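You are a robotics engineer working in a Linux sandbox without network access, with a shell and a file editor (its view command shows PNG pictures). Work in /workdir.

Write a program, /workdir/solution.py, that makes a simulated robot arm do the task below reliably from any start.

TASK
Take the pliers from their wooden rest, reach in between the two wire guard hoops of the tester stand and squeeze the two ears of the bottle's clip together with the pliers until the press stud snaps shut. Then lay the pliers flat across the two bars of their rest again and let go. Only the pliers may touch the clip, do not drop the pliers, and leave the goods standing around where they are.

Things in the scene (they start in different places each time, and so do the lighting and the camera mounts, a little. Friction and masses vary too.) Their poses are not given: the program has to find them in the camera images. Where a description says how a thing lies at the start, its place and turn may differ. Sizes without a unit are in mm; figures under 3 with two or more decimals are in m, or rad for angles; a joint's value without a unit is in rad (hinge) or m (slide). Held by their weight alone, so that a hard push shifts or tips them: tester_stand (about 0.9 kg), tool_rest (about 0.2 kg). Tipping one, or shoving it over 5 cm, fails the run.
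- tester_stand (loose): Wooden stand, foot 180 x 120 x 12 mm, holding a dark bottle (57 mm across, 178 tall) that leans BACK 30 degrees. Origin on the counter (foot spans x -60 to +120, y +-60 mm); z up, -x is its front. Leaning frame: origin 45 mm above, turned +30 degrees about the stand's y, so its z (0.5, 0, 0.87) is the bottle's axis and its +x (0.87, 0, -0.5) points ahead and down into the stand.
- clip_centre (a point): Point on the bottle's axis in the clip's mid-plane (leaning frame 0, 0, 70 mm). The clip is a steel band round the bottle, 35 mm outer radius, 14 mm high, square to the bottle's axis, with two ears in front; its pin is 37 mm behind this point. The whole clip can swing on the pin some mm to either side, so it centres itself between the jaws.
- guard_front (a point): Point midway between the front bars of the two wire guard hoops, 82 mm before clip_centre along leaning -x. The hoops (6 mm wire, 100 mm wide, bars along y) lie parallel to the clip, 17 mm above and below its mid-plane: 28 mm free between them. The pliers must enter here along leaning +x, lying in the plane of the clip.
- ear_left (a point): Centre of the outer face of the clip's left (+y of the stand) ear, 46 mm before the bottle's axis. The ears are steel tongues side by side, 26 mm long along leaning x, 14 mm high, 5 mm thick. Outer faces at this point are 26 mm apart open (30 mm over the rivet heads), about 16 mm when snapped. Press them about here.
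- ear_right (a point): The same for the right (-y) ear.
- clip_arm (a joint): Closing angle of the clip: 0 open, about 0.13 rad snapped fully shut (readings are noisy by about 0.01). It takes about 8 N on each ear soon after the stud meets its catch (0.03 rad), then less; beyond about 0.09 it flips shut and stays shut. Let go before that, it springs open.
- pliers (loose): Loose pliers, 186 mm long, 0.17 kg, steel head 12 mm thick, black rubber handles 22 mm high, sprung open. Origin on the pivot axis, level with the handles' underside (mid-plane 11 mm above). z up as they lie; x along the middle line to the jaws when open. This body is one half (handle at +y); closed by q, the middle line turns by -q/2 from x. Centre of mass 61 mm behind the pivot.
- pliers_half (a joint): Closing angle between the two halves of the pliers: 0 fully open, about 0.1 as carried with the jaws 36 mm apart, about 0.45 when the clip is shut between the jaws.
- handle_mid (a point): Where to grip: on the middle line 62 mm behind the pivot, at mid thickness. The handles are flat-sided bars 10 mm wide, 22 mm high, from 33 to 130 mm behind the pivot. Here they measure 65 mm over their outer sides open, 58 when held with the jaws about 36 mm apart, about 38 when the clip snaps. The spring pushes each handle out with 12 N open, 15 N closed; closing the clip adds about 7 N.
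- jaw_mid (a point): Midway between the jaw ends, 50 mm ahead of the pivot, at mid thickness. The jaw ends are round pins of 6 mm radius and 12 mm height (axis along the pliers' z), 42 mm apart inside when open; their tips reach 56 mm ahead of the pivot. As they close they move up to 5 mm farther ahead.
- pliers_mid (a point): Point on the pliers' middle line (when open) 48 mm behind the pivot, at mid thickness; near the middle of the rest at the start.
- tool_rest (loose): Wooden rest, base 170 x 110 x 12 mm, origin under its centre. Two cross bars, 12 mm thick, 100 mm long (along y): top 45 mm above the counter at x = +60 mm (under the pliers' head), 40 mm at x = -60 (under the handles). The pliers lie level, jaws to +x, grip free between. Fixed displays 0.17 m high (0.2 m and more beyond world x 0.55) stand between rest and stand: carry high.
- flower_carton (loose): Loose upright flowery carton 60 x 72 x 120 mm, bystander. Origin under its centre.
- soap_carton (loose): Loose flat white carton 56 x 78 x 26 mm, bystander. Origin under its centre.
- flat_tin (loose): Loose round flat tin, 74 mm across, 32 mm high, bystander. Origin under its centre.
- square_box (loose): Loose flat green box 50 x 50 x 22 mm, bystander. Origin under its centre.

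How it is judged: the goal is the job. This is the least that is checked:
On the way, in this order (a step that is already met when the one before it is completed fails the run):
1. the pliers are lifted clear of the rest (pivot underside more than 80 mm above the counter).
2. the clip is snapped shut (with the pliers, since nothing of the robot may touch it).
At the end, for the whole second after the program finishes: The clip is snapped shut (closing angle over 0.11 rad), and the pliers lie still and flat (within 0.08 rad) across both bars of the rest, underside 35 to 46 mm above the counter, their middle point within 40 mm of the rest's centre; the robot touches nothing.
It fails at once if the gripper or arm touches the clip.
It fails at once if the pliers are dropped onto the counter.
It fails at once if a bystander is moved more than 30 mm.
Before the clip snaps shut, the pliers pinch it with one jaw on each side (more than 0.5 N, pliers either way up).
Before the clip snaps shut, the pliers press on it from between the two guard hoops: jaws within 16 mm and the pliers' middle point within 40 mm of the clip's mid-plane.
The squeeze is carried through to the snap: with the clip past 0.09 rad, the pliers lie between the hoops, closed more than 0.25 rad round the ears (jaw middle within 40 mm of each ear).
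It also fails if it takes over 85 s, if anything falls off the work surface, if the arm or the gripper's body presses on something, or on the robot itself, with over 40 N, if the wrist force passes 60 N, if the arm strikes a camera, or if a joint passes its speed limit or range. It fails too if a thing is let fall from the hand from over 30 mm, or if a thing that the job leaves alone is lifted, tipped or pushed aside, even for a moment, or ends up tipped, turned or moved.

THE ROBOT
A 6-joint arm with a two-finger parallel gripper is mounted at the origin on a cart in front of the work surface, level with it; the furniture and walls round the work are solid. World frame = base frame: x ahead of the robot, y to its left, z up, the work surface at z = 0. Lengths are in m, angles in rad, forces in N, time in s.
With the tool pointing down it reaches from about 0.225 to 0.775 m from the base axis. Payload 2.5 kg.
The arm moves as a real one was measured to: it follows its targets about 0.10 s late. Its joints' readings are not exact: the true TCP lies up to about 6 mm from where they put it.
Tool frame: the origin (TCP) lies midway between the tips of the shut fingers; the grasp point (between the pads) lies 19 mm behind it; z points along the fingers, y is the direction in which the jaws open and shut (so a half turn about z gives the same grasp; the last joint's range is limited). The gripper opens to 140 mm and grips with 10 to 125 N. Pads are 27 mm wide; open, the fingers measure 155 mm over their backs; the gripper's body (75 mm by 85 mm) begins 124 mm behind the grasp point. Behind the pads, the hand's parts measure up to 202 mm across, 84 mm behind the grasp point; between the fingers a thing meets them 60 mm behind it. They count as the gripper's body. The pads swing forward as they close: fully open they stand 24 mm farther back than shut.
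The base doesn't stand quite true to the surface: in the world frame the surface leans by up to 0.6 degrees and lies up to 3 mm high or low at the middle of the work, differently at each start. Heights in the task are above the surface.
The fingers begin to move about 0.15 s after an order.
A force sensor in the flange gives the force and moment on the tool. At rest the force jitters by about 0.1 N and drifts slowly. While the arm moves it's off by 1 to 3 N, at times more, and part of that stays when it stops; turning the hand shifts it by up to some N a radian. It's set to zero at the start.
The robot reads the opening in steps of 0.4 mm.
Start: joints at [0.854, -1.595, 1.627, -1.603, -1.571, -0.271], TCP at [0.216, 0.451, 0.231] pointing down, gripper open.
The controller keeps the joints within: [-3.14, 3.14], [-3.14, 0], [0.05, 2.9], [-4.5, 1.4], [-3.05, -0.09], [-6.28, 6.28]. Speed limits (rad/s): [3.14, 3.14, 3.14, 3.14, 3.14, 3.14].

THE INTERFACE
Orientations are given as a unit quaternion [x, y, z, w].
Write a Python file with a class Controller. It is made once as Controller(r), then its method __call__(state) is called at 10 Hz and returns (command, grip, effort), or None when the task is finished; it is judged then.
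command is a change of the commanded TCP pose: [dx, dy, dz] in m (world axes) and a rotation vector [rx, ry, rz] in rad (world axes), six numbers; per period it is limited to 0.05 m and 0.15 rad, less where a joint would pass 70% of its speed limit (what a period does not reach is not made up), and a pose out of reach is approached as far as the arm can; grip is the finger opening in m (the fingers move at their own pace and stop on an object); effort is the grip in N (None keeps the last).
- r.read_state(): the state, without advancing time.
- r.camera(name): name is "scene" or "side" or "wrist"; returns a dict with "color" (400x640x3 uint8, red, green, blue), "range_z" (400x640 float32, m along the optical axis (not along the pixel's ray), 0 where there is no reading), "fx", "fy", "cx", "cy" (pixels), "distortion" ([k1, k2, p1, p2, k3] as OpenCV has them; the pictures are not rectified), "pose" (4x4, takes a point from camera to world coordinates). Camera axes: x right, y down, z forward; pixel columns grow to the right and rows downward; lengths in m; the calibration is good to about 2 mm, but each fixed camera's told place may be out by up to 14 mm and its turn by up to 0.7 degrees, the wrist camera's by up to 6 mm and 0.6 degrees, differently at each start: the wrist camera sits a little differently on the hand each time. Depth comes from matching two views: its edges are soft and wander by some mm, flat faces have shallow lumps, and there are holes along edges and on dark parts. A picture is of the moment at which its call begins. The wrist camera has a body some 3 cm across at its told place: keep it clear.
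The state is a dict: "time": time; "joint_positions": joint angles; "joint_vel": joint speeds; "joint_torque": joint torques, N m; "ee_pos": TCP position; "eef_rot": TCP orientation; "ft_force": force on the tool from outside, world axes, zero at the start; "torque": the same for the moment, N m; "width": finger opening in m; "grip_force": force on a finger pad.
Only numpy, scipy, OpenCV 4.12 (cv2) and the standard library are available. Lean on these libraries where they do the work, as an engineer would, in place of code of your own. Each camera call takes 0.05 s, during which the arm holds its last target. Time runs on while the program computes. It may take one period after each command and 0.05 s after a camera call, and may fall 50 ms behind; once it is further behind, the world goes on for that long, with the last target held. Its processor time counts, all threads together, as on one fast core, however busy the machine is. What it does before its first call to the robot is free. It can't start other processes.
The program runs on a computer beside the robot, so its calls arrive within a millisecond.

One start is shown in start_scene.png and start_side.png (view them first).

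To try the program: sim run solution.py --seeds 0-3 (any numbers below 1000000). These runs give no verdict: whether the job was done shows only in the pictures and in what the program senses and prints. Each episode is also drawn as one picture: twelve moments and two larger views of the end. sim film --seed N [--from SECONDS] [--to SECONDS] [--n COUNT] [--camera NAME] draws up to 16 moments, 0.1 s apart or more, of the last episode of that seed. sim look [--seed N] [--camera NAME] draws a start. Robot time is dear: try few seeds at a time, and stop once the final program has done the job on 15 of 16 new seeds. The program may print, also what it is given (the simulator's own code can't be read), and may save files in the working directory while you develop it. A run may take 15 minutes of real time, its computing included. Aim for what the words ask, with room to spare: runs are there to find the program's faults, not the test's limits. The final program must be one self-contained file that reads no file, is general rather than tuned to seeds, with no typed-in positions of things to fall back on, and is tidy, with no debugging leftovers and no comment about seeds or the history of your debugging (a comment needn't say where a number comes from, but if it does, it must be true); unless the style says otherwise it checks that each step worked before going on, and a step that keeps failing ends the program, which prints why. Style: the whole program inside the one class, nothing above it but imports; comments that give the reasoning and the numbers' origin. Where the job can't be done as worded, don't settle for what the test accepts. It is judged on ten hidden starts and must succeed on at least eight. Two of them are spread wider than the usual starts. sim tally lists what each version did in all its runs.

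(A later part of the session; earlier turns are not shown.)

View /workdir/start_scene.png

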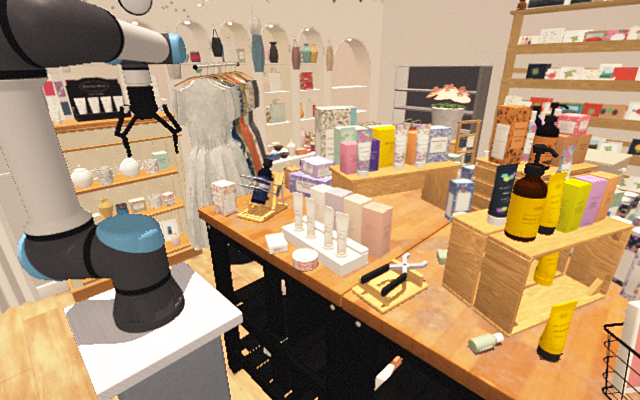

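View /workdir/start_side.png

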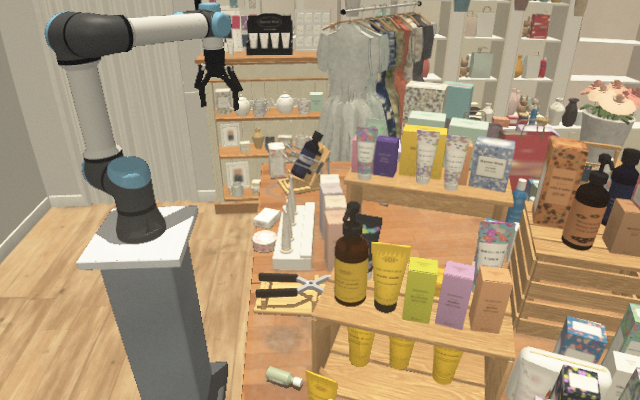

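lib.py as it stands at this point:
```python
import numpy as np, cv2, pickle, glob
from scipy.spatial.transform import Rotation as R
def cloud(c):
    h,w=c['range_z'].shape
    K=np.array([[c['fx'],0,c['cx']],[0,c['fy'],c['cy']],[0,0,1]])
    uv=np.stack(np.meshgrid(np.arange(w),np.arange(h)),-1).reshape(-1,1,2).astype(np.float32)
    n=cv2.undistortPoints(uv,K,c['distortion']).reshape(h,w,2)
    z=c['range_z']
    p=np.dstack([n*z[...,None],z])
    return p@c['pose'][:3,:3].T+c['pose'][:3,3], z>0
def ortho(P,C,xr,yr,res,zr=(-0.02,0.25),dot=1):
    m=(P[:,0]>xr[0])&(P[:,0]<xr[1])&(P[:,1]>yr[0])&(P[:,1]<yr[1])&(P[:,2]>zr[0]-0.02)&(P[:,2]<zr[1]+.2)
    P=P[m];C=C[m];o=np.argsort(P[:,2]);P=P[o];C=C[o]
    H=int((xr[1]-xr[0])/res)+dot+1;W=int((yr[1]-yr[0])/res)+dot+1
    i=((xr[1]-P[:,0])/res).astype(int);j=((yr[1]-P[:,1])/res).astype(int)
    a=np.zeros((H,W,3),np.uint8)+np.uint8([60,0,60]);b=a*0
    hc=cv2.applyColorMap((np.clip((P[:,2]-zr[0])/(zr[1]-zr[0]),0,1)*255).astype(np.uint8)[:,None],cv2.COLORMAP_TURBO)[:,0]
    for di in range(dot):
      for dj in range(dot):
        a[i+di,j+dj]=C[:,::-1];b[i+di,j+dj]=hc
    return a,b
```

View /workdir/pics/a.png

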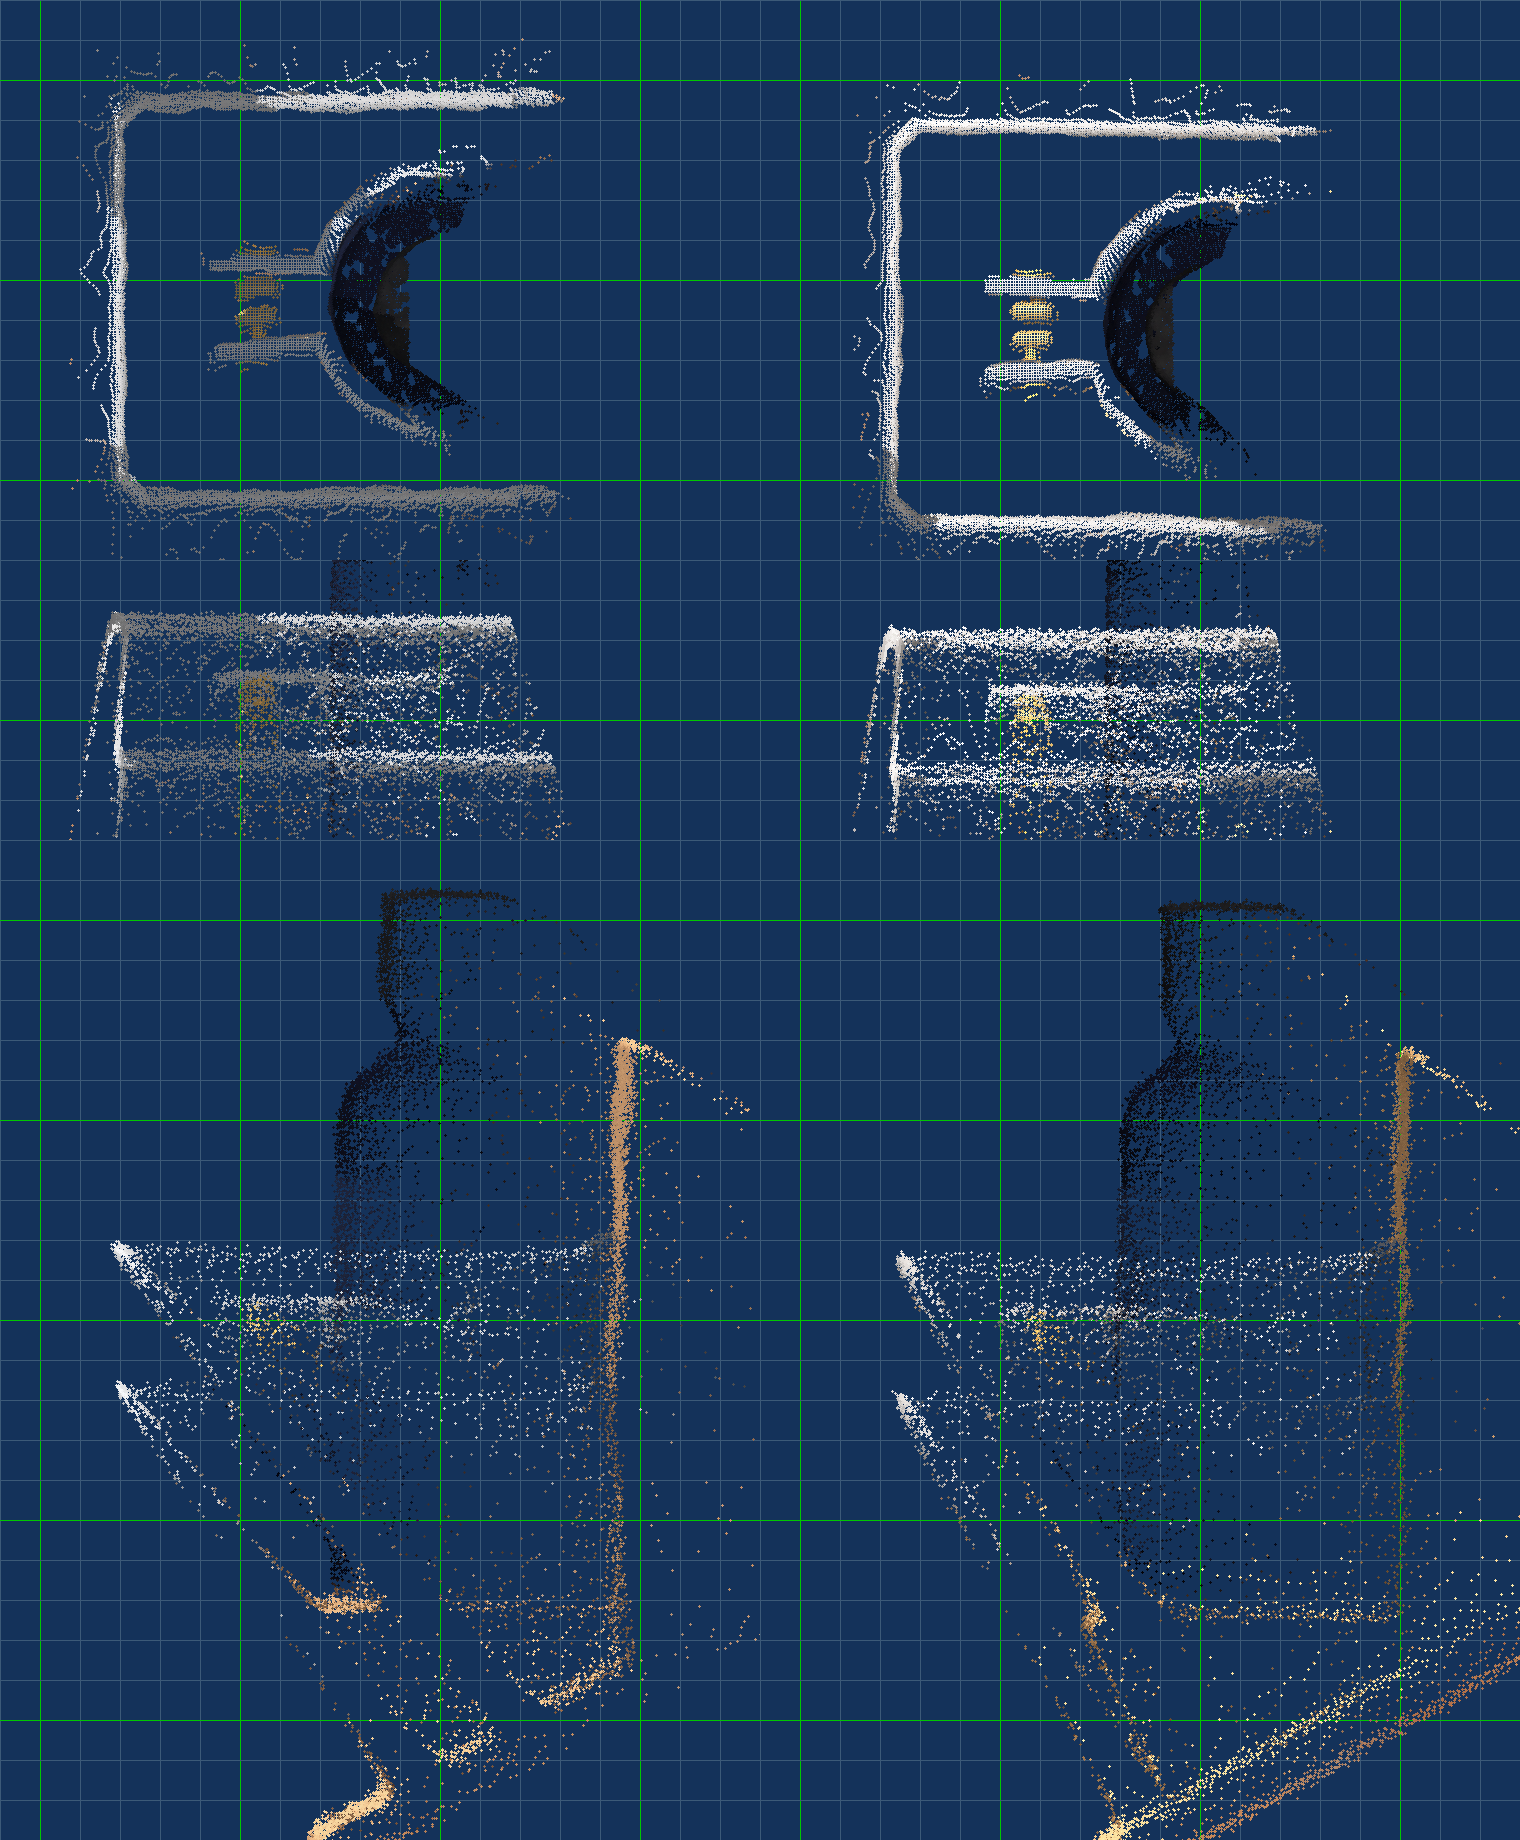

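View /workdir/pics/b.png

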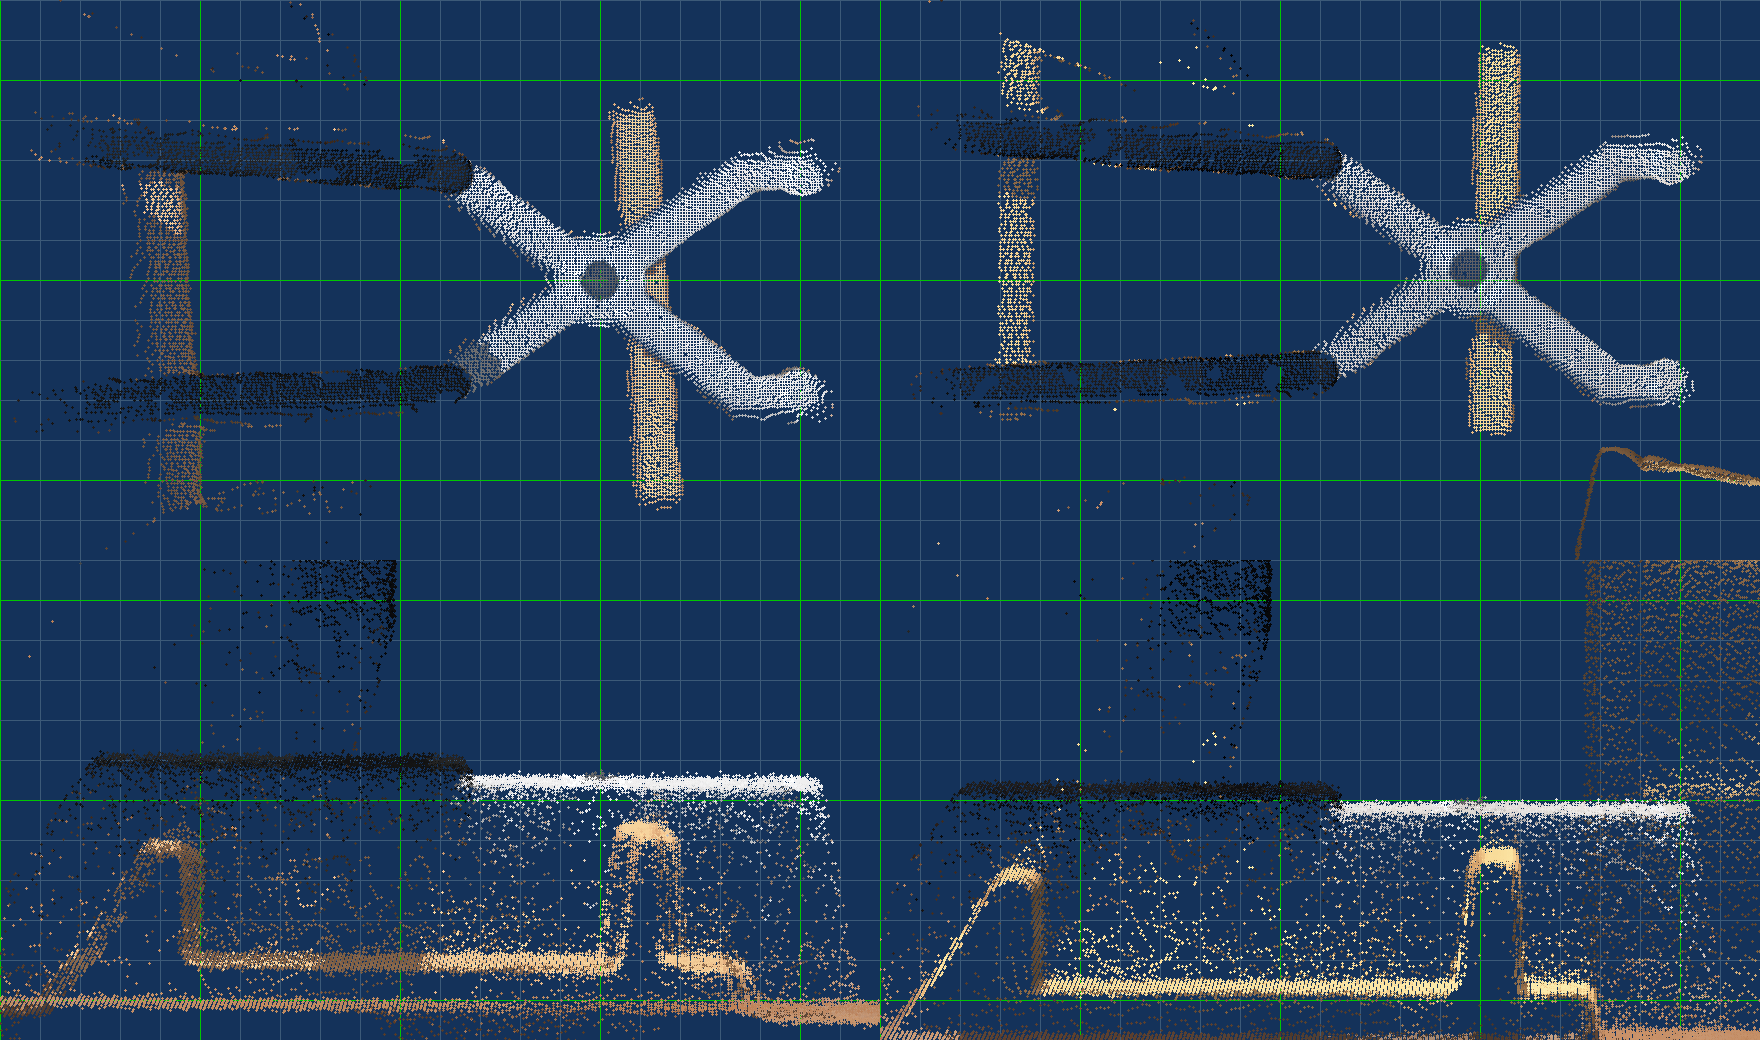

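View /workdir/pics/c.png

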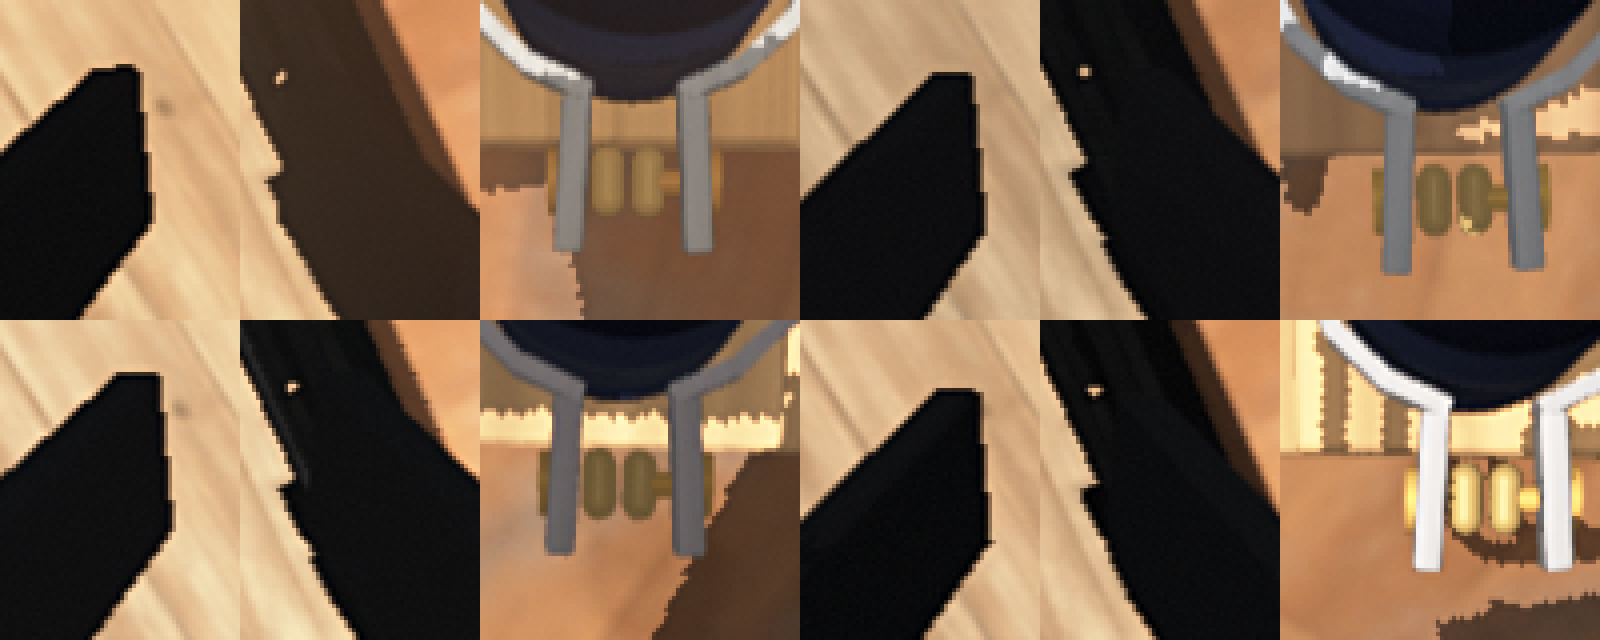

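```bash
cd /workdir; cat > solution.py <<'E'
import cv2
import numpy as np
from scipy import ndimage
from scipy.optimize import least_squares
from scipy.spatial import cKDTree
from scipy.spatial.transform import Rotation


class Controller:
    """Snap the bottle's clip shut with the pliers, then put the pliers back.

    Everything is measured with the wrist camera, and all things by depth alone, so lighting
    does not matter. Pliers, hoops and the rest's bars are thin, so each is modelled by the
    ridge lines along its top. Jaws and ears are finally measured in one and the same picture:
    errors of the camera mount and of the joint readings then cancel.

    The job is a generator that yields one command per period. Poses are 4x4 matrices, lengths
    are in m. The pliers' frame has its origin on the pivot at mid thickness and x along the
    middle line; the clip's frame is the task's leaning frame, moved to clip_centre.
    """

    class StepFailed(Exception):
        """A step did not work; the message says why."""

    PERIOD = 0.1
    TRIES = 3
    LAST_TRY_TIME = 52.0  # one more squeeze and the way back still fit in the 85 s allowed

    # From the task's description.
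    LEAN = np.radians(30)
    CLIP_HEIGHT = 0.045 + 0.070 * np.cos(LEAN)
    PLIERS_HEIGHT = 0.040 + 0.011  # rear bar of the rest plus half a handle
    HANDLE_X = -0.062
    MIDDLE_X = -0.048
    GRASP_DEPTH = 0.019

    # The hand takes the pliers leaning 15 degrees toward the robot and so leans only 15 degrees
    # away at the stand. With all 30 there, the elbow would be nearly straight. It also makes the
    # camera, which is tilted 14 degrees on the hand, look squarely at the pliers.
    HAND_TILT = np.radians(15)

    # Finger openings, and the grip.
    WIDE = 0.140
    CLEAR = 0.090    # 12 mm of room on each side of the open handles
    CARRY = 0.058    # the handles lie parallel, flat on the pads; jaws 36 mm apart
    SQUEEZE = 0.036  # just past the 38 mm at which the clip snaps
    EFFORT = 40.0    # spring (15 N) plus clip (7 N), with margin

    # Carrying lane: well above the 0.17 m displays, and with the jaws (0.12 m ahead of the
    # hand) short of the taller ones beyond x = 0.55.
    LANE_X = 0.40
    LANE_Z = 0.28

    # Stations of the jaw pins along the clip's x.
    OUTSIDE_X = -0.105  # tips 14 mm before the hoops' front bars
    INSIDE_X = -0.071   # through the hoops, tips 6 mm before the ears
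    PINCH_X = -0.050    # closing moves the pins 4 mm ahead, onto the ears' centres at -46 mm

    UPRIGHT = np.array([[0.0, 0.0, 1.0]])  # the only axis a thing on the counter can turn about

    def __init__(self, r):
        self.r = r
        self.state = r.read_state()
        self.grip = self.WIDE
        self.rays = None                 # each pixel's ray, with unit depth
        self.camera_shift = np.zeros(3)  # correction of the camera's place, in its own axes
        self.held = None                 # pose of the pliers in the tool frame
        self.closing = 0.0               # their closing angle
        self.job = self.run()

    def __call__(self, state):
        self.state = state
        try:
            return next(self.job), self.grip, self.EFFORT
        except StopIteration:
            print("Done: the clip is shut and the pliers lie on their rest.")
        except self.StepFailed as why:
            print(f"Stopped: {why}.")
        return None

    # ------------------------------------------------------------------ the job

    def run(self):
        pliers, clip = yield from self.survey()
        home = yield from self.pick_up(pliers)
        try:
            yield from self.shut_clip(clip)
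        except self.StepFailed as why:
            print(f"Giving up and taking the pliers back: {why}.")
            yield from self.put_back(home)
            raise
        yield from self.put_back(home)

    def survey(self):
        """Sweep the camera along the counter; return rough poses of the pliers and the clip."""
        for attempt in range(self.TRIES):
            # The camera looks nearly straight down from 0.57 m. Three views cover all of the
            # counter that the arm can reach; a repeat sweeps back, a little farther out.
            pictures = []
            for y in np.array([0.3, 0.0, -0.3]) * (-1) ** attempt:
                place = self.pose([0.45 + 0.03 * attempt, y, 0.33], pitch=-0.3, roll=np.pi)
                yield from self.move(place, speed=0.35)
                pictures.append(self.r.camera("wrist"))
            try:
                self.calibrate_camera(pictures)
                return self.find_things(np.vstack([self.cloud(p) for p in pictures]))
            except self.StepFailed as why:
                failure = why
        raise failure

    def pick_up(self, pliers):
        """Grip and lift the pliers; return the pose in which they lay."""
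        grasp = (self.pose([self.HANDLE_X, 0, 0], pitch=-self.HAND_TILT, roll=np.pi)
                 @ self.pose([0, 0, self.GRASP_DEPTH]))
        self.grip = self.CLEAR
        above = pliers @ grasp
        above[2, 3] = self.LANE_Z
        yield from self.move(above)
        for _ in range(self.TRIES):
            try:
                yield from self.move(self.pose([0, 0, 0.045]) @ pliers @ grasp)
                pliers, _ = self.fit_pliers(self.look(), pliers, 0.0)
                yield from self.move(pliers @ grasp, speed=0.08, force_limit=10)
                yield from self.set_fingers(self.CARRY)
                # The spring pushes on each pad with 12 N; half of that shows they are there.
                if self.state["grip_force"] < 6:
                    raise self.StepFailed("the fingers did not find the handles")
                # A trial lift, so low that badly held pliers can simply be set down again.
                self.held, self.closing = np.linalg.inv(grasp), 0.1
                yield from self.move(self.pose([0, 0, 0.015]) @ pliers @ grasp, speed=0.05)
                self.measure_held(self.look())
                return pliers
            except self.StepFailed as why:
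                failure = why
                if self.held is not None:
                    yield from self.move(pliers @ grasp, speed=0.03)
                    self.held = None
                yield from self.set_fingers(self.CLEAR)
        yield from self.move(self.pose([0, 0, 0.08]) @ self.tool())
        raise failure

    def shut_clip(self, clip):
        """Carry the pliers to the stand and squeeze until the clip is seen to be shut."""
        yield from self.move(self.away_from_rest(self.tool()), speed=0.12)
        yield from self.carry_to(self.jaws_at(clip, self.OUTSIDE_X, z=0.05))
        for _ in range(self.TRIES):
            try:
                # From 50 mm above the way in, the camera sees past the jaws to hoops and ears.
                yield from self.move(self.jaws_at(clip, self.OUTSIDE_X, z=0.05), speed=0.1)
                points = self.look()
                self.measure_held(points)
                clip = self.fit_stand(points, clip)
                yield from self.move(self.jaws_at(clip, self.OUTSIDE_X), speed=0.1)
                yield from self.reach_in_and_squeeze(clip)
                return
            except self.StepFailed as why:
                failure = why
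                if self.state["time"] > self.LAST_TRY_TIME:
                    break
        raise failure

    def reach_in_and_squeeze(self, clip):
        """One try at the clip. Whatever comes of it, the jaws end outside the hoops."""
        failure = None
        try:
            # The force reading is off by up to 3 N in motion, so 6 N means contact.
            yield from self.move(self.jaws_at(clip, self.INSIDE_X), speed=0.04, force_limit=6)
            points = self.look()
            self.measure_held(points)
            clip = self.fit_stand(points, clip)
            # The jaws have only 3 mm of room on each side, so aim at the ears as they have swung.
            side, _ = self.measure_ears(points, clip)
            for x in (self.INSIDE_X, self.PINCH_X):
                yield from self.move(self.jaws_at(clip, x, side), speed=0.03, force_limit=6)
            yield from self.set_fingers(self.SQUEEZE, speed=0.015)
            yield from self.set_fingers(self.CARRY, speed=0.02)
            yield from self.move(self.jaws_at(clip, self.INSIDE_X - 0.004, side), speed=0.04)
            points = self.look()
            self.measure_held(points)
            # The ears span 26 mm open and 16 mm shut, and up to 4 mm more over the rivet heads.
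            _, span = self.measure_ears(points, clip)
            if span > 0.023:
                raise self.StepFailed(f"the clip is still open (ears span {span * 1e3:.0f} mm)")
        except self.StepFailed as why:
            failure = why
        yield from self.move(self.jaws_at(clip, self.OUTSIDE_X - 0.01), speed=0.06)
        if failure:
            raise failure

    def put_back(self, home):
        """Lay the pliers down where they lay before: that place is known to be free and firm."""
        yield from self.carry_to(self.away_from_rest(home @ np.linalg.inv(self.held)))
        yield from self.insist(self.measure_held)
        down = home @ np.linalg.inv(self.held)
        yield from self.move(self.pose([0, 0, 0.015]) @ down, speed=0.1, force_limit=10)
        yield from self.move(down, speed=0.025)
        yield from self.set_fingers(0.068, speed=0.015)  # let the spring open them gently
        yield from self.set_fingers(self.CLEAR, speed=0.1)
        yield from self.move(self.pose([0, 0, 0.06]) @ down, speed=0.1)
        yield from self.insist(lambda points: self.check_on_rest(points, home))

    def insist(self, measure):
        """Run a measurement on fresh pictures until it works or the tries are used up."""
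        for _ in range(self.TRIES - 1):
            try:
                return measure(self.look())
            except self.StepFailed:
                yield from self.wait(2)
        return measure(self.look())

    # ------------------------------------------------------------------ motion

    @staticmethod
    def pose(place, yaw=0.0, pitch=0.0, roll=0.0):
        matrix = np.eye(4)
        matrix[:3, :3] = Rotation.from_euler("ZYX", [yaw, pitch, roll]).as_matrix()
        matrix[:3, 3] = place
        return matrix

    @staticmethod
    def into(frame, points):
        """Express points in the given frame."""
        return (points - frame[:3, 3]) @ frame[:3, :3]

    @staticmethod
    def difference(start, goal):
        """The shift and the rotation vector that take one pose to another."""
        turn = Rotation.from_matrix(goal[:3, :3] @ start[:3, :3].T)
        return goal[:3, 3] - start[:3, 3], turn.as_rotvec()

    def tool(self):
        matrix = self.pose(self.state["ee_pos"])
        matrix[:3, :3] = Rotation.from_quat(self.state["eef_rot"]).as_matrix()
        return matrix

    def jaws_at(self, clip, x, y=0.0, z=0.0):
        """Tool pose that lines the pliers up with the clip, jaw middle at (x, y, z) of its frame."""
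        # The pins stand at (50, +-27) mm when open, and each half turns by half the closing angle.
        ahead = 0.050 * np.cos(self.closing / 2) + 0.027 * np.sin(self.closing / 2)
        return clip @ self.pose([x - ahead, y, z]) @ np.linalg.inv(self.held)

    def away_from_rest(self, tool):
        """Up and toward the robot from a tool pose: a shelf may stand right behind the rest."""
        return self.pose([-0.025, 0, 0.06]) @ tool

    def carry_to(self, goal):
        """Rise into the carrying lane, follow it, and come down on the goal."""
        for end in (self.tool(), goal.copy()):
            end[0, 3] = min(end[0, 3], self.LANE_X)
            end[2, 3] = self.LANE_Z
            yield from self.move(end, speed=0.3)
        yield from self.move(goal, speed=0.2)

    def move(self, goal, speed=0.25, force_limit=np.inf):
        """Go straight to a tool pose with a smooth start and stop, and check the arrival."""
        shift, turn = self.difference(self.tool(), goal)
        # A smoothstep peaks at 1.5 times its mean speed; turns are kept to 0.9 rad/s.
        duration = 1.5 * max(np.linalg.norm(shift) / speed, np.linalg.norm(turn) / 0.9)
        u = np.linspace(0, 1, int(duration / self.PERIOD) + 2)
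        tare = self.state["ft_force"]  # the sensor's zero wanders, so take it anew
        for share in np.diff(u * u * (3 - 2 * u)):
            yield np.r_[shift, turn] * share
            force = np.linalg.norm(self.state["ft_force"] - tare)
            if force > force_limit:
                yield from self.wait(3)
                raise self.StepFailed(f"something is in the way ({force:.0f} N)")
        yield from self.wait(3)  # the arm follows 0.1 s late
        miss = np.linalg.norm(goal[:3, 3] - self.state["ee_pos"])
        if miss > 0.003:
            raise self.StepFailed(f"the arm stopped {miss * 1e3:.0f} mm short of its goal")

    def set_fingers(self, opening, speed=0.04):
        steps = int(abs(opening - self.grip) / (speed * self.PERIOD)) + 1
        for grip in np.linspace(self.grip, opening, steps + 1)[1:]:
            self.grip = float(grip)
            yield from self.wait(1)
        yield from self.wait(4)  # the fingers start 0.15 s late

    @staticmethod
    def wait(periods):
        for _ in range(periods):
            yield np.zeros(6)

    # ------------------------------------------------------------------ shapes
    # Each is an array of straight ridges, [ridge, end, xyz], written in mm.

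    @staticmethod
    def pliers_ridges(closing):
        """Heights and pins as described; the bends were measured in depth pictures."""
        half = np.array([[(-126, 31, 11), (-37, 26.3, 11)],  # handle
                         [(-30, 22.3, 6), (0, 0, 6)],        # shank
                         [(0, 0, 6), (36, -26.5, 6)],        # jaw
                         [(36, -26.5, 6), (52, -27, 6)]]) / 1e3
        half = half @ Rotation.from_euler("z", closing / 2).as_matrix().T
        return np.vstack([half, half * [1, -1, 1]])

    @staticmethod
    def hoop_ridges():
        """Both hoops as described; the cut corners and side length are from depth pictures."""
        outline = [(35, 50), (-76, 50), (-82, 44), (-82, -44), (-76, -50), (35, -50)]
        # Seen from above, a 6 mm wire's surface lies on average 2.4 mm above its axis.
        return np.array([[(*a, z + 2.4), (*b, z + 2.4)] for z in (17, -17)
                         for a, b in zip(outline, outline[1:])]) / 1e3

    def stand_ridges(self):
        """The hoops, with the ears and the front of the bottle to tell them from other wire."""
        return np.vstack([self.hoop_ridges(),
                          np.array([[(-59, 10, 7), (-33, 10, 7)], [(-59, -10, 7), (-33, -10, 7)],
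                                    [(-28, 0, 10), (-28, 0, 55)]]) / 1e3])

    @staticmethod
    def rest_ridges():
        return np.array([[(60, -48, 45), (60, 48, 45)], [(-60, -48, 40), (-60, 48, 40)]]) / 1e3

    # ------------------------------------------------------------------ seeing

    @staticmethod
    def unproject(picture, pixels):
        """Rays of unit depth, in camera axes, through the given pixels."""
        intrinsics = np.array([[picture["fx"], 0, picture["cx"]],
                               [0, picture["fy"], picture["cy"]], [0, 0, 1]])
        flat = cv2.undistortPoints(np.float32(pixels).reshape(-1, 1, 2), intrinsics,
                                   picture["distortion"])
        return cv2.convertPointsToHomogeneous(flat)[:, 0]

    def cloud(self, picture):
        """World points of all pixels that have a depth."""
        depth = picture["range_z"]
        if self.rays is None:
            self.rays = self.unproject(picture, np.dstack(np.indices(depth.shape)[::-1]))
        depth = depth.ravel()
        points = self.rays[depth > 0] * depth[depth > 0, None] + self.camera_shift
        return points @ picture["pose"][:3, :3].T + picture["pose"][:3, 3]

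    def look(self):
        return self.cloud(self.r.camera("wrist"))

    def calibrate_camera(self, pictures):
        """Correct the camera's place on the hand from where it sees the open fingers' tips."""
        picture = pictures[-1]
        # The inner corner of each pad on the camera's side: pads are 27 mm wide and, open,
        # 140 mm apart and 24 mm back.
        corners = self.into(np.linalg.inv(self.tool()) @ picture["pose"],
                            np.array([[0.0135, -0.070, -0.024], [0.0135, 0.070, -0.024]]))
        # Only the black fingers are dark in every view.
        brightest = np.max([p["color"].max(axis=2) for p in pictures], axis=0)
        pixels = []
        for x, y, z in corners:
            # The mount's error (6 mm, 0.6 degrees) moves a corner by up to 14 pixels.
            left = int(picture["cx"] + picture["fx"] * x / z) - 25
            top = int(picture["cy"] + picture["fy"] * y / z) - 20
            window = brightest[top:top + 55, left:left + 50]
            _, dark = cv2.threshold(window, 0, 1, cv2.THRESH_BINARY_INV | cv2.THRESH_OTSU)
            labels, count = ndimage.label(dark)
            if count == 0:
                raise self.StepFailed("the camera does not see the fingertips")
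            rows, columns = np.nonzero(labels == 1 + np.bincount(labels.ravel())[1:].argmax())
            tip = columns[rows < rows.min() + 4]
            inner = tip.max() + 0.5 if x < 0 else tip.min() - 0.5
            pixels.append((left + inner, top + rows.min() - 0.5))
        rays = self.unproject(picture, pixels)
        seen = rays * self.WIDE / np.linalg.norm(rays[0] - rays[1])  # the known gap gives depth
        shift = (corners - seen).mean(axis=0)
        if np.linalg.norm(shift) > 0.015:
            raise self.StepFailed("the fingertips are not where the camera should see them")
        self.camera_shift = shift

    def find_things(self, points):
        """Rough poses of the pliers and the clip, anywhere in reach and at any turn."""
        points = points[(np.hypot(points[:, 0], points[:, 1]) < 0.95) & (points[:, 0] > 0.2)
                        & (points[:, 2] > -0.02) & (points[:, 2] < 0.22)]
        # The counter leans a little, so heights are taken above a plane fitted to it.
        low = points[points[:, 2] < 0.02][::50]
        plane = least_squares(lambda c: low[:, :2] @ c[:2] + c[2] - low[:, 2], np.zeros(3),
                              loss="cauchy", f_scale=0.002).x
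        points[:, 2] -= points[:, :2] @ plane[:2] + plane[2]
        pliers = self.search(points, self.pliers_ridges(0.0),
                             self.pose([0, 0, self.PLIERS_HEIGHT]), "pliers")
        clip = self.search(points, self.stand_ridges(),
                           self.pose([0, 0, self.CLIP_HEIGHT], pitch=self.LEAN), "tester stand")
        for found in (pliers, clip):
            found[2, 3] += found[:2, 3] @ plane[:2] + plane[2]
        return pliers, clip

    def search(self, points, ridges, stance, name):
        """Try a shape of known height and lean at every place and turn on a grid of cells.

        A match has points on its ridges and none beside or above them; the second condition
        rules out the broad faces of cartons and shelves.
        """
        cell, border = 0.004, 40  # the border, in cells, is wider than any shape's radius
        solid = np.vstack([np.linspace(a, b, int(np.linalg.norm(b - a) / 0.012) + 2)
                           for a, b in ridges])
        empty = np.vstack([solid + 0.018 * step for step in (*np.eye(3), *-np.eye(3)[:2])])
        empty = empty[cKDTree(solid).query(empty)[0] > 0.016][::2]
        probes = np.vstack([solid, empty]) @ stance[:3, :3].T + stance[:3, 3]

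        origin = np.r_[points[:, :2].min(axis=0), 0.0]
        cells = np.rint((points[points[:, 2] > 0.02] - origin) / cell).astype(int)
        nx, ny = cells[:, :2].max(axis=0) + 1
        filled = np.zeros((int(0.26 / cell), nx + 2 * border, ny + 2 * border), np.uint8)
        filled[cells[:, 2], cells[:, 0] + border, cells[:, 1] + border] = 1
        filled = ndimage.maximum_filter(filled, size=3)

        best, found = 0.0, None
        for yaw in np.radians(np.arange(-180, 180, 5)):
            turned = np.rint(Rotation.from_euler("z", yaw).apply(probes) / cell).astype(int)
            hits = [filled[k, i:i + nx, j:j + ny] for i, j, k in turned + [border, border, 0]]
            score = (sum(hits[:len(solid)]) / np.float32(len(solid))
                     - sum(hits[len(solid):]) / np.float32(len(empty)))
            _, peak, _, (j, i) = cv2.minMaxLoc(cv2.blur(score, (3, 3)))
            if peak > best:
                best, found = peak, self.pose(origin + [i * cell, j * cell, 0], yaw) @ stance
        if best < 0.6:
            raise self.StepFailed(f"found no {name} on the counter (best match {best:.2f})")
        return found

    @staticmethod
    def offsets(points, ridges):
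        """For each point, the vector to it from the nearest place on the ridges."""
        along = ridges[:, 1] - ridges[:, 0]
        relative = points[:, None] - ridges[:, 0]
        share = np.einsum("prk,rk->pr", relative, along) / (along ** 2).sum(axis=1)
        relative -= share.clip(0, 1)[..., None] * along
        nearest = np.einsum("prk,prk->pr", relative, relative).argmin(axis=1)
        return relative[np.arange(len(points)), nearest]

    def fit(self, points, shape, guess, axes, name, joints=()):
        """Refine a pose (turning about the given world axes) and joint values on ridge points."""
        def unpack(x):
            pose = self.pose(guess[:3, 3] + x[:3])
            turn = Rotation.from_rotvec(x[3:3 + len(axes)] @ axes)
            pose[:3, :3] = turn.as_matrix() @ guess[:3, :3]
            return pose, x[3 + len(axes):]

        def misfit(x, chosen):
            pose, values = unpack(x)
            return self.offsets(self.into(pose, chosen), shape(*values))

        ends = shape(*joints).reshape(-1, 3)
        local = self.into(guess, points)
        points = points[((local > ends.min(axis=0) - 0.02)
                         & (local < ends.max(axis=0) + 0.02)).all(axis=1)]
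        x = np.r_[np.zeros(3 + len(axes)), joints]
        # The band round the ridges narrows until it holds the top faces only, without the
        # smeared depth that hangs from their edges.
        for beside, above in ((0.014, 0.012), (0.009, 0.006), (0.007, 0.003), (0.007, 0.0025)):
            off = misfit(x, points)
            chosen = points[(np.hypot(off[:, 0], off[:, 1]) < beside) & (abs(off[:, 2]) < above)]
            if len(chosen) < 400:
                raise self.StepFailed(f"cannot make out the {name}")
            sample = chosen[::len(chosen) // 1000 + 1]
            x = least_squares(lambda x: misfit(x, sample).ravel() * 1e3, x, loss="soft_l1",
                              f_scale=3.0, x_scale="jac", ftol=1e-4, max_nfev=8).x
        return unpack(x)

    def fit_pliers(self, points, guess, closing):
        pose, (closing,) = self.fit(points, self.pliers_ridges, guess, np.eye(3), "pliers",
                                    [closing])
        return pose, closing

    def fit_stand(self, points, guess):
        return self.fit(points, self.hoop_ridges, guess, self.UPRIGHT, "guard hoops")[0]

    def measure_held(self, points):
        """Update how the pliers sit in the hand; only their spring's push holds them there."""
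        pliers, self.closing = self.fit_pliers(points, self.tool() @ self.held, self.closing)
        self.held = np.linalg.inv(self.tool()) @ pliers

    def measure_ears(self, points, clip):
        """Middle and span of the two ears along the clip's y, from the points on their tops."""
        x, y, z = self.into(clip, points).T
        across = y[(abs(x + 0.047) < 0.011) & (abs(y) < 0.024) & (abs(z - 0.007) < 0.004)]
        if len(across) < 80:
            raise self.StepFailed("cannot make out the clip's ears")
        right, left = np.percentile(across, [2, 98])
        return (left + right) / 2, left - right

    def check_on_rest(self, points, home):
        """Raise unless the pliers lie across the bars, within the task's limits."""
        pliers, _ = self.fit_pliers(points, home, 0.0)
        guess = home @ self.pose([self.MIDDLE_X, 0, -self.PLIERS_HEIGHT])
        below = points[self.into(pliers, points)[:, 2] < 0]
        rest, _ = self.fit(below, self.rest_ridges, guess, self.UPRIGHT, "rest")
        middle = np.linalg.inv(rest) @ pliers @ self.pose([self.MIDDLE_X, 0, 0])
        if (np.hypot(*middle[:2, 3]) > 0.04 or abs(middle[2, 3] - self.PLIERS_HEIGHT) > 0.005
                or middle[2, 2] < np.cos(0.08)):
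            raise self.StepFailed("the pliers do not lie flat across the rest")
E
cat > t1.py <<'E'
from lib import *
import time
src=open('solution.py').read().replace("        if best < 0.6:","        print(name,round(best,2))\n        if best < 0.0:").replace("        return unpack(x)\n","        print('  n',name,len(chosen),misfit(x,chosen).std(0).round(4))\n        return unpack(x)\n")
exec(src)
def show(T): return (T[:3,3]*1e3).round(1),R.from_matrix(T[:3,:3]).as_euler('ZYX',degrees=True).round(1)
for f in sorted(glob.glob('data/p1_*')):
    d=pickle.load(open(f,'rb'));e=pickle.load(open(f.replace('p1','p2'),'rb'))
    class r: read_state=lambda:d['s2']['st']
    c=Controller(r);pics=[d[k] for k in('s0','s1','s2')]
    c.calibrate_camera(pics);print(f,c.camera_shift.round(4))
    t=time.process_time();P=np.vstack([c.cloud(p) for p in pics]);pl,cl=c.find_things(P);print(show(pl),show(cl),time.process_time()-t)
    print('false:');c.find_things(P[(np.linalg.norm(P[:,:2]-pl[:2,3],axis=1)>.14)&(np.linalg.norm(P[:,:2]-cl[:2,3],axis=1)>.1)])
    for k in 'cd':
        t=time.process_time();T,q=c.fit_pliers(c.cloud(e[k]),pl,0.);print(show(T),q,time.process_time()-t)
    c.check_on_rest(c.cloud(e['d']),T)
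    for k in ('a','b','b2'):
        P=c.cloud(e[k]);T=c.fit_stand(P,cl);print(show(T),np.round(c.measure_ears(P,T),4))
E
OMP_NUM_THREADS=1 python3 t1.py
```

```text
data/p1_10536.pkl [ 0.0039 -0.0021  0.0011]
pliers 0.94
tester stand 0.7
(array([ 515.2, -385.5,   44.4]), array([-15.,   0.,   0.])) (array([583.2, 354.5,  97.9]), array([10., 30., -0.])) 0.401012837
false:
pliers 0.54
tester stand 0.45
  n pliers 3446 [0.0012 0.0021 0.001 ]
(array([ 511.8, -387.3,   45.1]), array([-17.1,   0.6,   0.4])) -0.0023534725239269857 0.08040383399999995
  n pliers 5722 [0.0013 0.0023 0.0009]
(array([ 511.7, -387.6,   45.3]), array([-17. ,   0.6,   0.3])) 0.0021165157127223033 0.08422313999999997
  n pliers 5720 [0.0013 0.0023 0.0009]
  n rest 2051 [0.0032 0.0001 0.001 ]
  n guard hoops 2726 [0.0009 0.0015 0.0013]
(array([584.8, 356.3,  99.9]), array([12.4, 30. ,  0. ])) [0.0005 0.0258]
  n guard hoops 4349 [0.0006 0.0012 0.0012]
(array([584.5, 356. ,  99.7]), array([12., 30.,  0.])) [0.0006 0.0258]
  n guard hoops 4266 [0.0006 0.0012 0.0012]
(array([584.5, 356. ,  99.8]), array([12., 30.,  0.])) [0.0005 0.026 ]
data/p1_12910.pkl [-0.0013 -0.003   0.002 ]
pliers 0.96
tester stand 0.67
(array([ 547.9, -326.6,   42.9]), array([-10.,   0.,   0.])) (array([599.9, 313.4, 103.3]), array([10., 30., -0.])) 0.31967765000000004
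false:
pliers 0.55
tester stand 0.44
  n pliers 3577 [0.0013 0.0022 0.001 ]
(array([ 546. , -330.4,   45.2]), array([-11.7,   0.2,   1.2])) -0.003629932074721154 0.07460792499999958
  n pliers 5571 [0.0013 0.0023 0.0009]
(array([ 546. , -331.2,   45.5]), array([-11.8,   0.2,   1.2])) -0.0032697552476326055 0.08135626599999979
  n pliers 5571 [0.0013 0.0023 0.0009]
  n rest 2091 [0.0031 0.0001 0.001 ]
  n guard hoops 2590 [0.0009 0.0014 0.0013]
(array([602.4, 309.9, 104.7]), array([12.3, 30. ,  0. ])) [-0.0024  0.0255]
  n guard hoops 4766 [0.0006 0.0013 0.0012]
(array([602. , 309.3, 104.9]), array([11.8, 30. ,  0. ])) [-0.0023  0.0262]
  n guard hoops 4728 [0.0006 0.0013 0.0012]
(array([602.2, 309.2, 104.9]), array([11.9, 30. ,  0. ])) [-0.0021  0.026 ]
data/p1_12930.pkl [-0.0001 -0.      0.0038]
pliers 0.97
tester stand 0.69
(array([ 517.6, -370.9,   39.6]), array([-10.,   0.,   0.])) (array([629.6, 201.1,  97.6]), array([30., 30., -0.])) 0.33514113499999976
false:
pliers 0.58
tester stand 0.44
  n pliers 3294 [0.0013 0.0022 0.0009]
(array([ 510.5, -370.7,   40.8]), array([-11.9,  -0.3,   0.9])) -0.0013626224513666489 0.07380865400000003
  n pliers 5405 [0.0013 0.0023 0.0009]
(array([ 510.6, -371.3,   41. ]), array([-12. ,  -0.4,   0.9])) -0.0013695278210019972 0.08271361700000002
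  n pliers 5405 [0.0013 0.0023 0.0009]
  n rest 1949 [0.003 0.    0.001]
  n guard hoops 2715 [0.0007 0.0014 0.0012]
(array([627. , 198.2,  99. ]), array([29.5, 30. ,  0. ])) [-0.0012  0.026 ]
  n guard hoops 4444 [0.0006 0.0012 0.0011]
(array([627.2, 198. ,  98.9]), array([28.9, 30. ,  0. ])) [-0.0018  0.025 ]
  n guard hoops 4417 [0.0006 0.0012 0.0011]
(array([627.3, 197.9,  99. ]), array([29., 30.,  0.])) [-0.0015  0.0257]
data/p1_13730.pkl [-0.0016 -0.0033 -0.0008]
pliers 0.95
tester stand 0.67
(array([ 552.9, -386.7,   41.4]), array([-10.,   0.,   0.])) (array([584.9, 289.3,  99.3]), array([40., 30., -0.])) 0.32065584299999994
false:
pliers 0.56
tester stand 0.48
  n pliers 3264 [0.0013 0.0022 0.001 ]
(array([ 546.8, -386. ,   41.3]), array([-10.9,  -0.1,   0.7])) -0.0063093147605722405 0.07149535000000018
  n pliers 5310 [0.0013 0.0023 0.0009]
(array([ 546.8, -385.9,   41.5]), array([-11.1,  -0. ,   0.7])) -0.001051172742474975 0.08101590500000011
  n pliers 5298 [0.0013 0.0023 0.0009]
  n rest 2002 [0.0031 0.     0.001 ]
  n guard hoops 2510 [0.0007 0.0015 0.0012]
(array([585.9, 289. , 101.5]), array([39.6, 30. ,  0. ])) [-0.0014  0.0265]
  n guard hoops 4344 [0.0006 0.0011 0.0011]
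(array([585.8, 289.1, 101.7]), array([39.3, 30. ,  0. ])) [-0.0013  0.0257]
  n guard hoops 4342 [0.0006 0.0012 0.0011]
(array([585.7, 289.1, 101.8]), array([39.2, 30. ,  0. ])) [-0.0016  0.0261]
```

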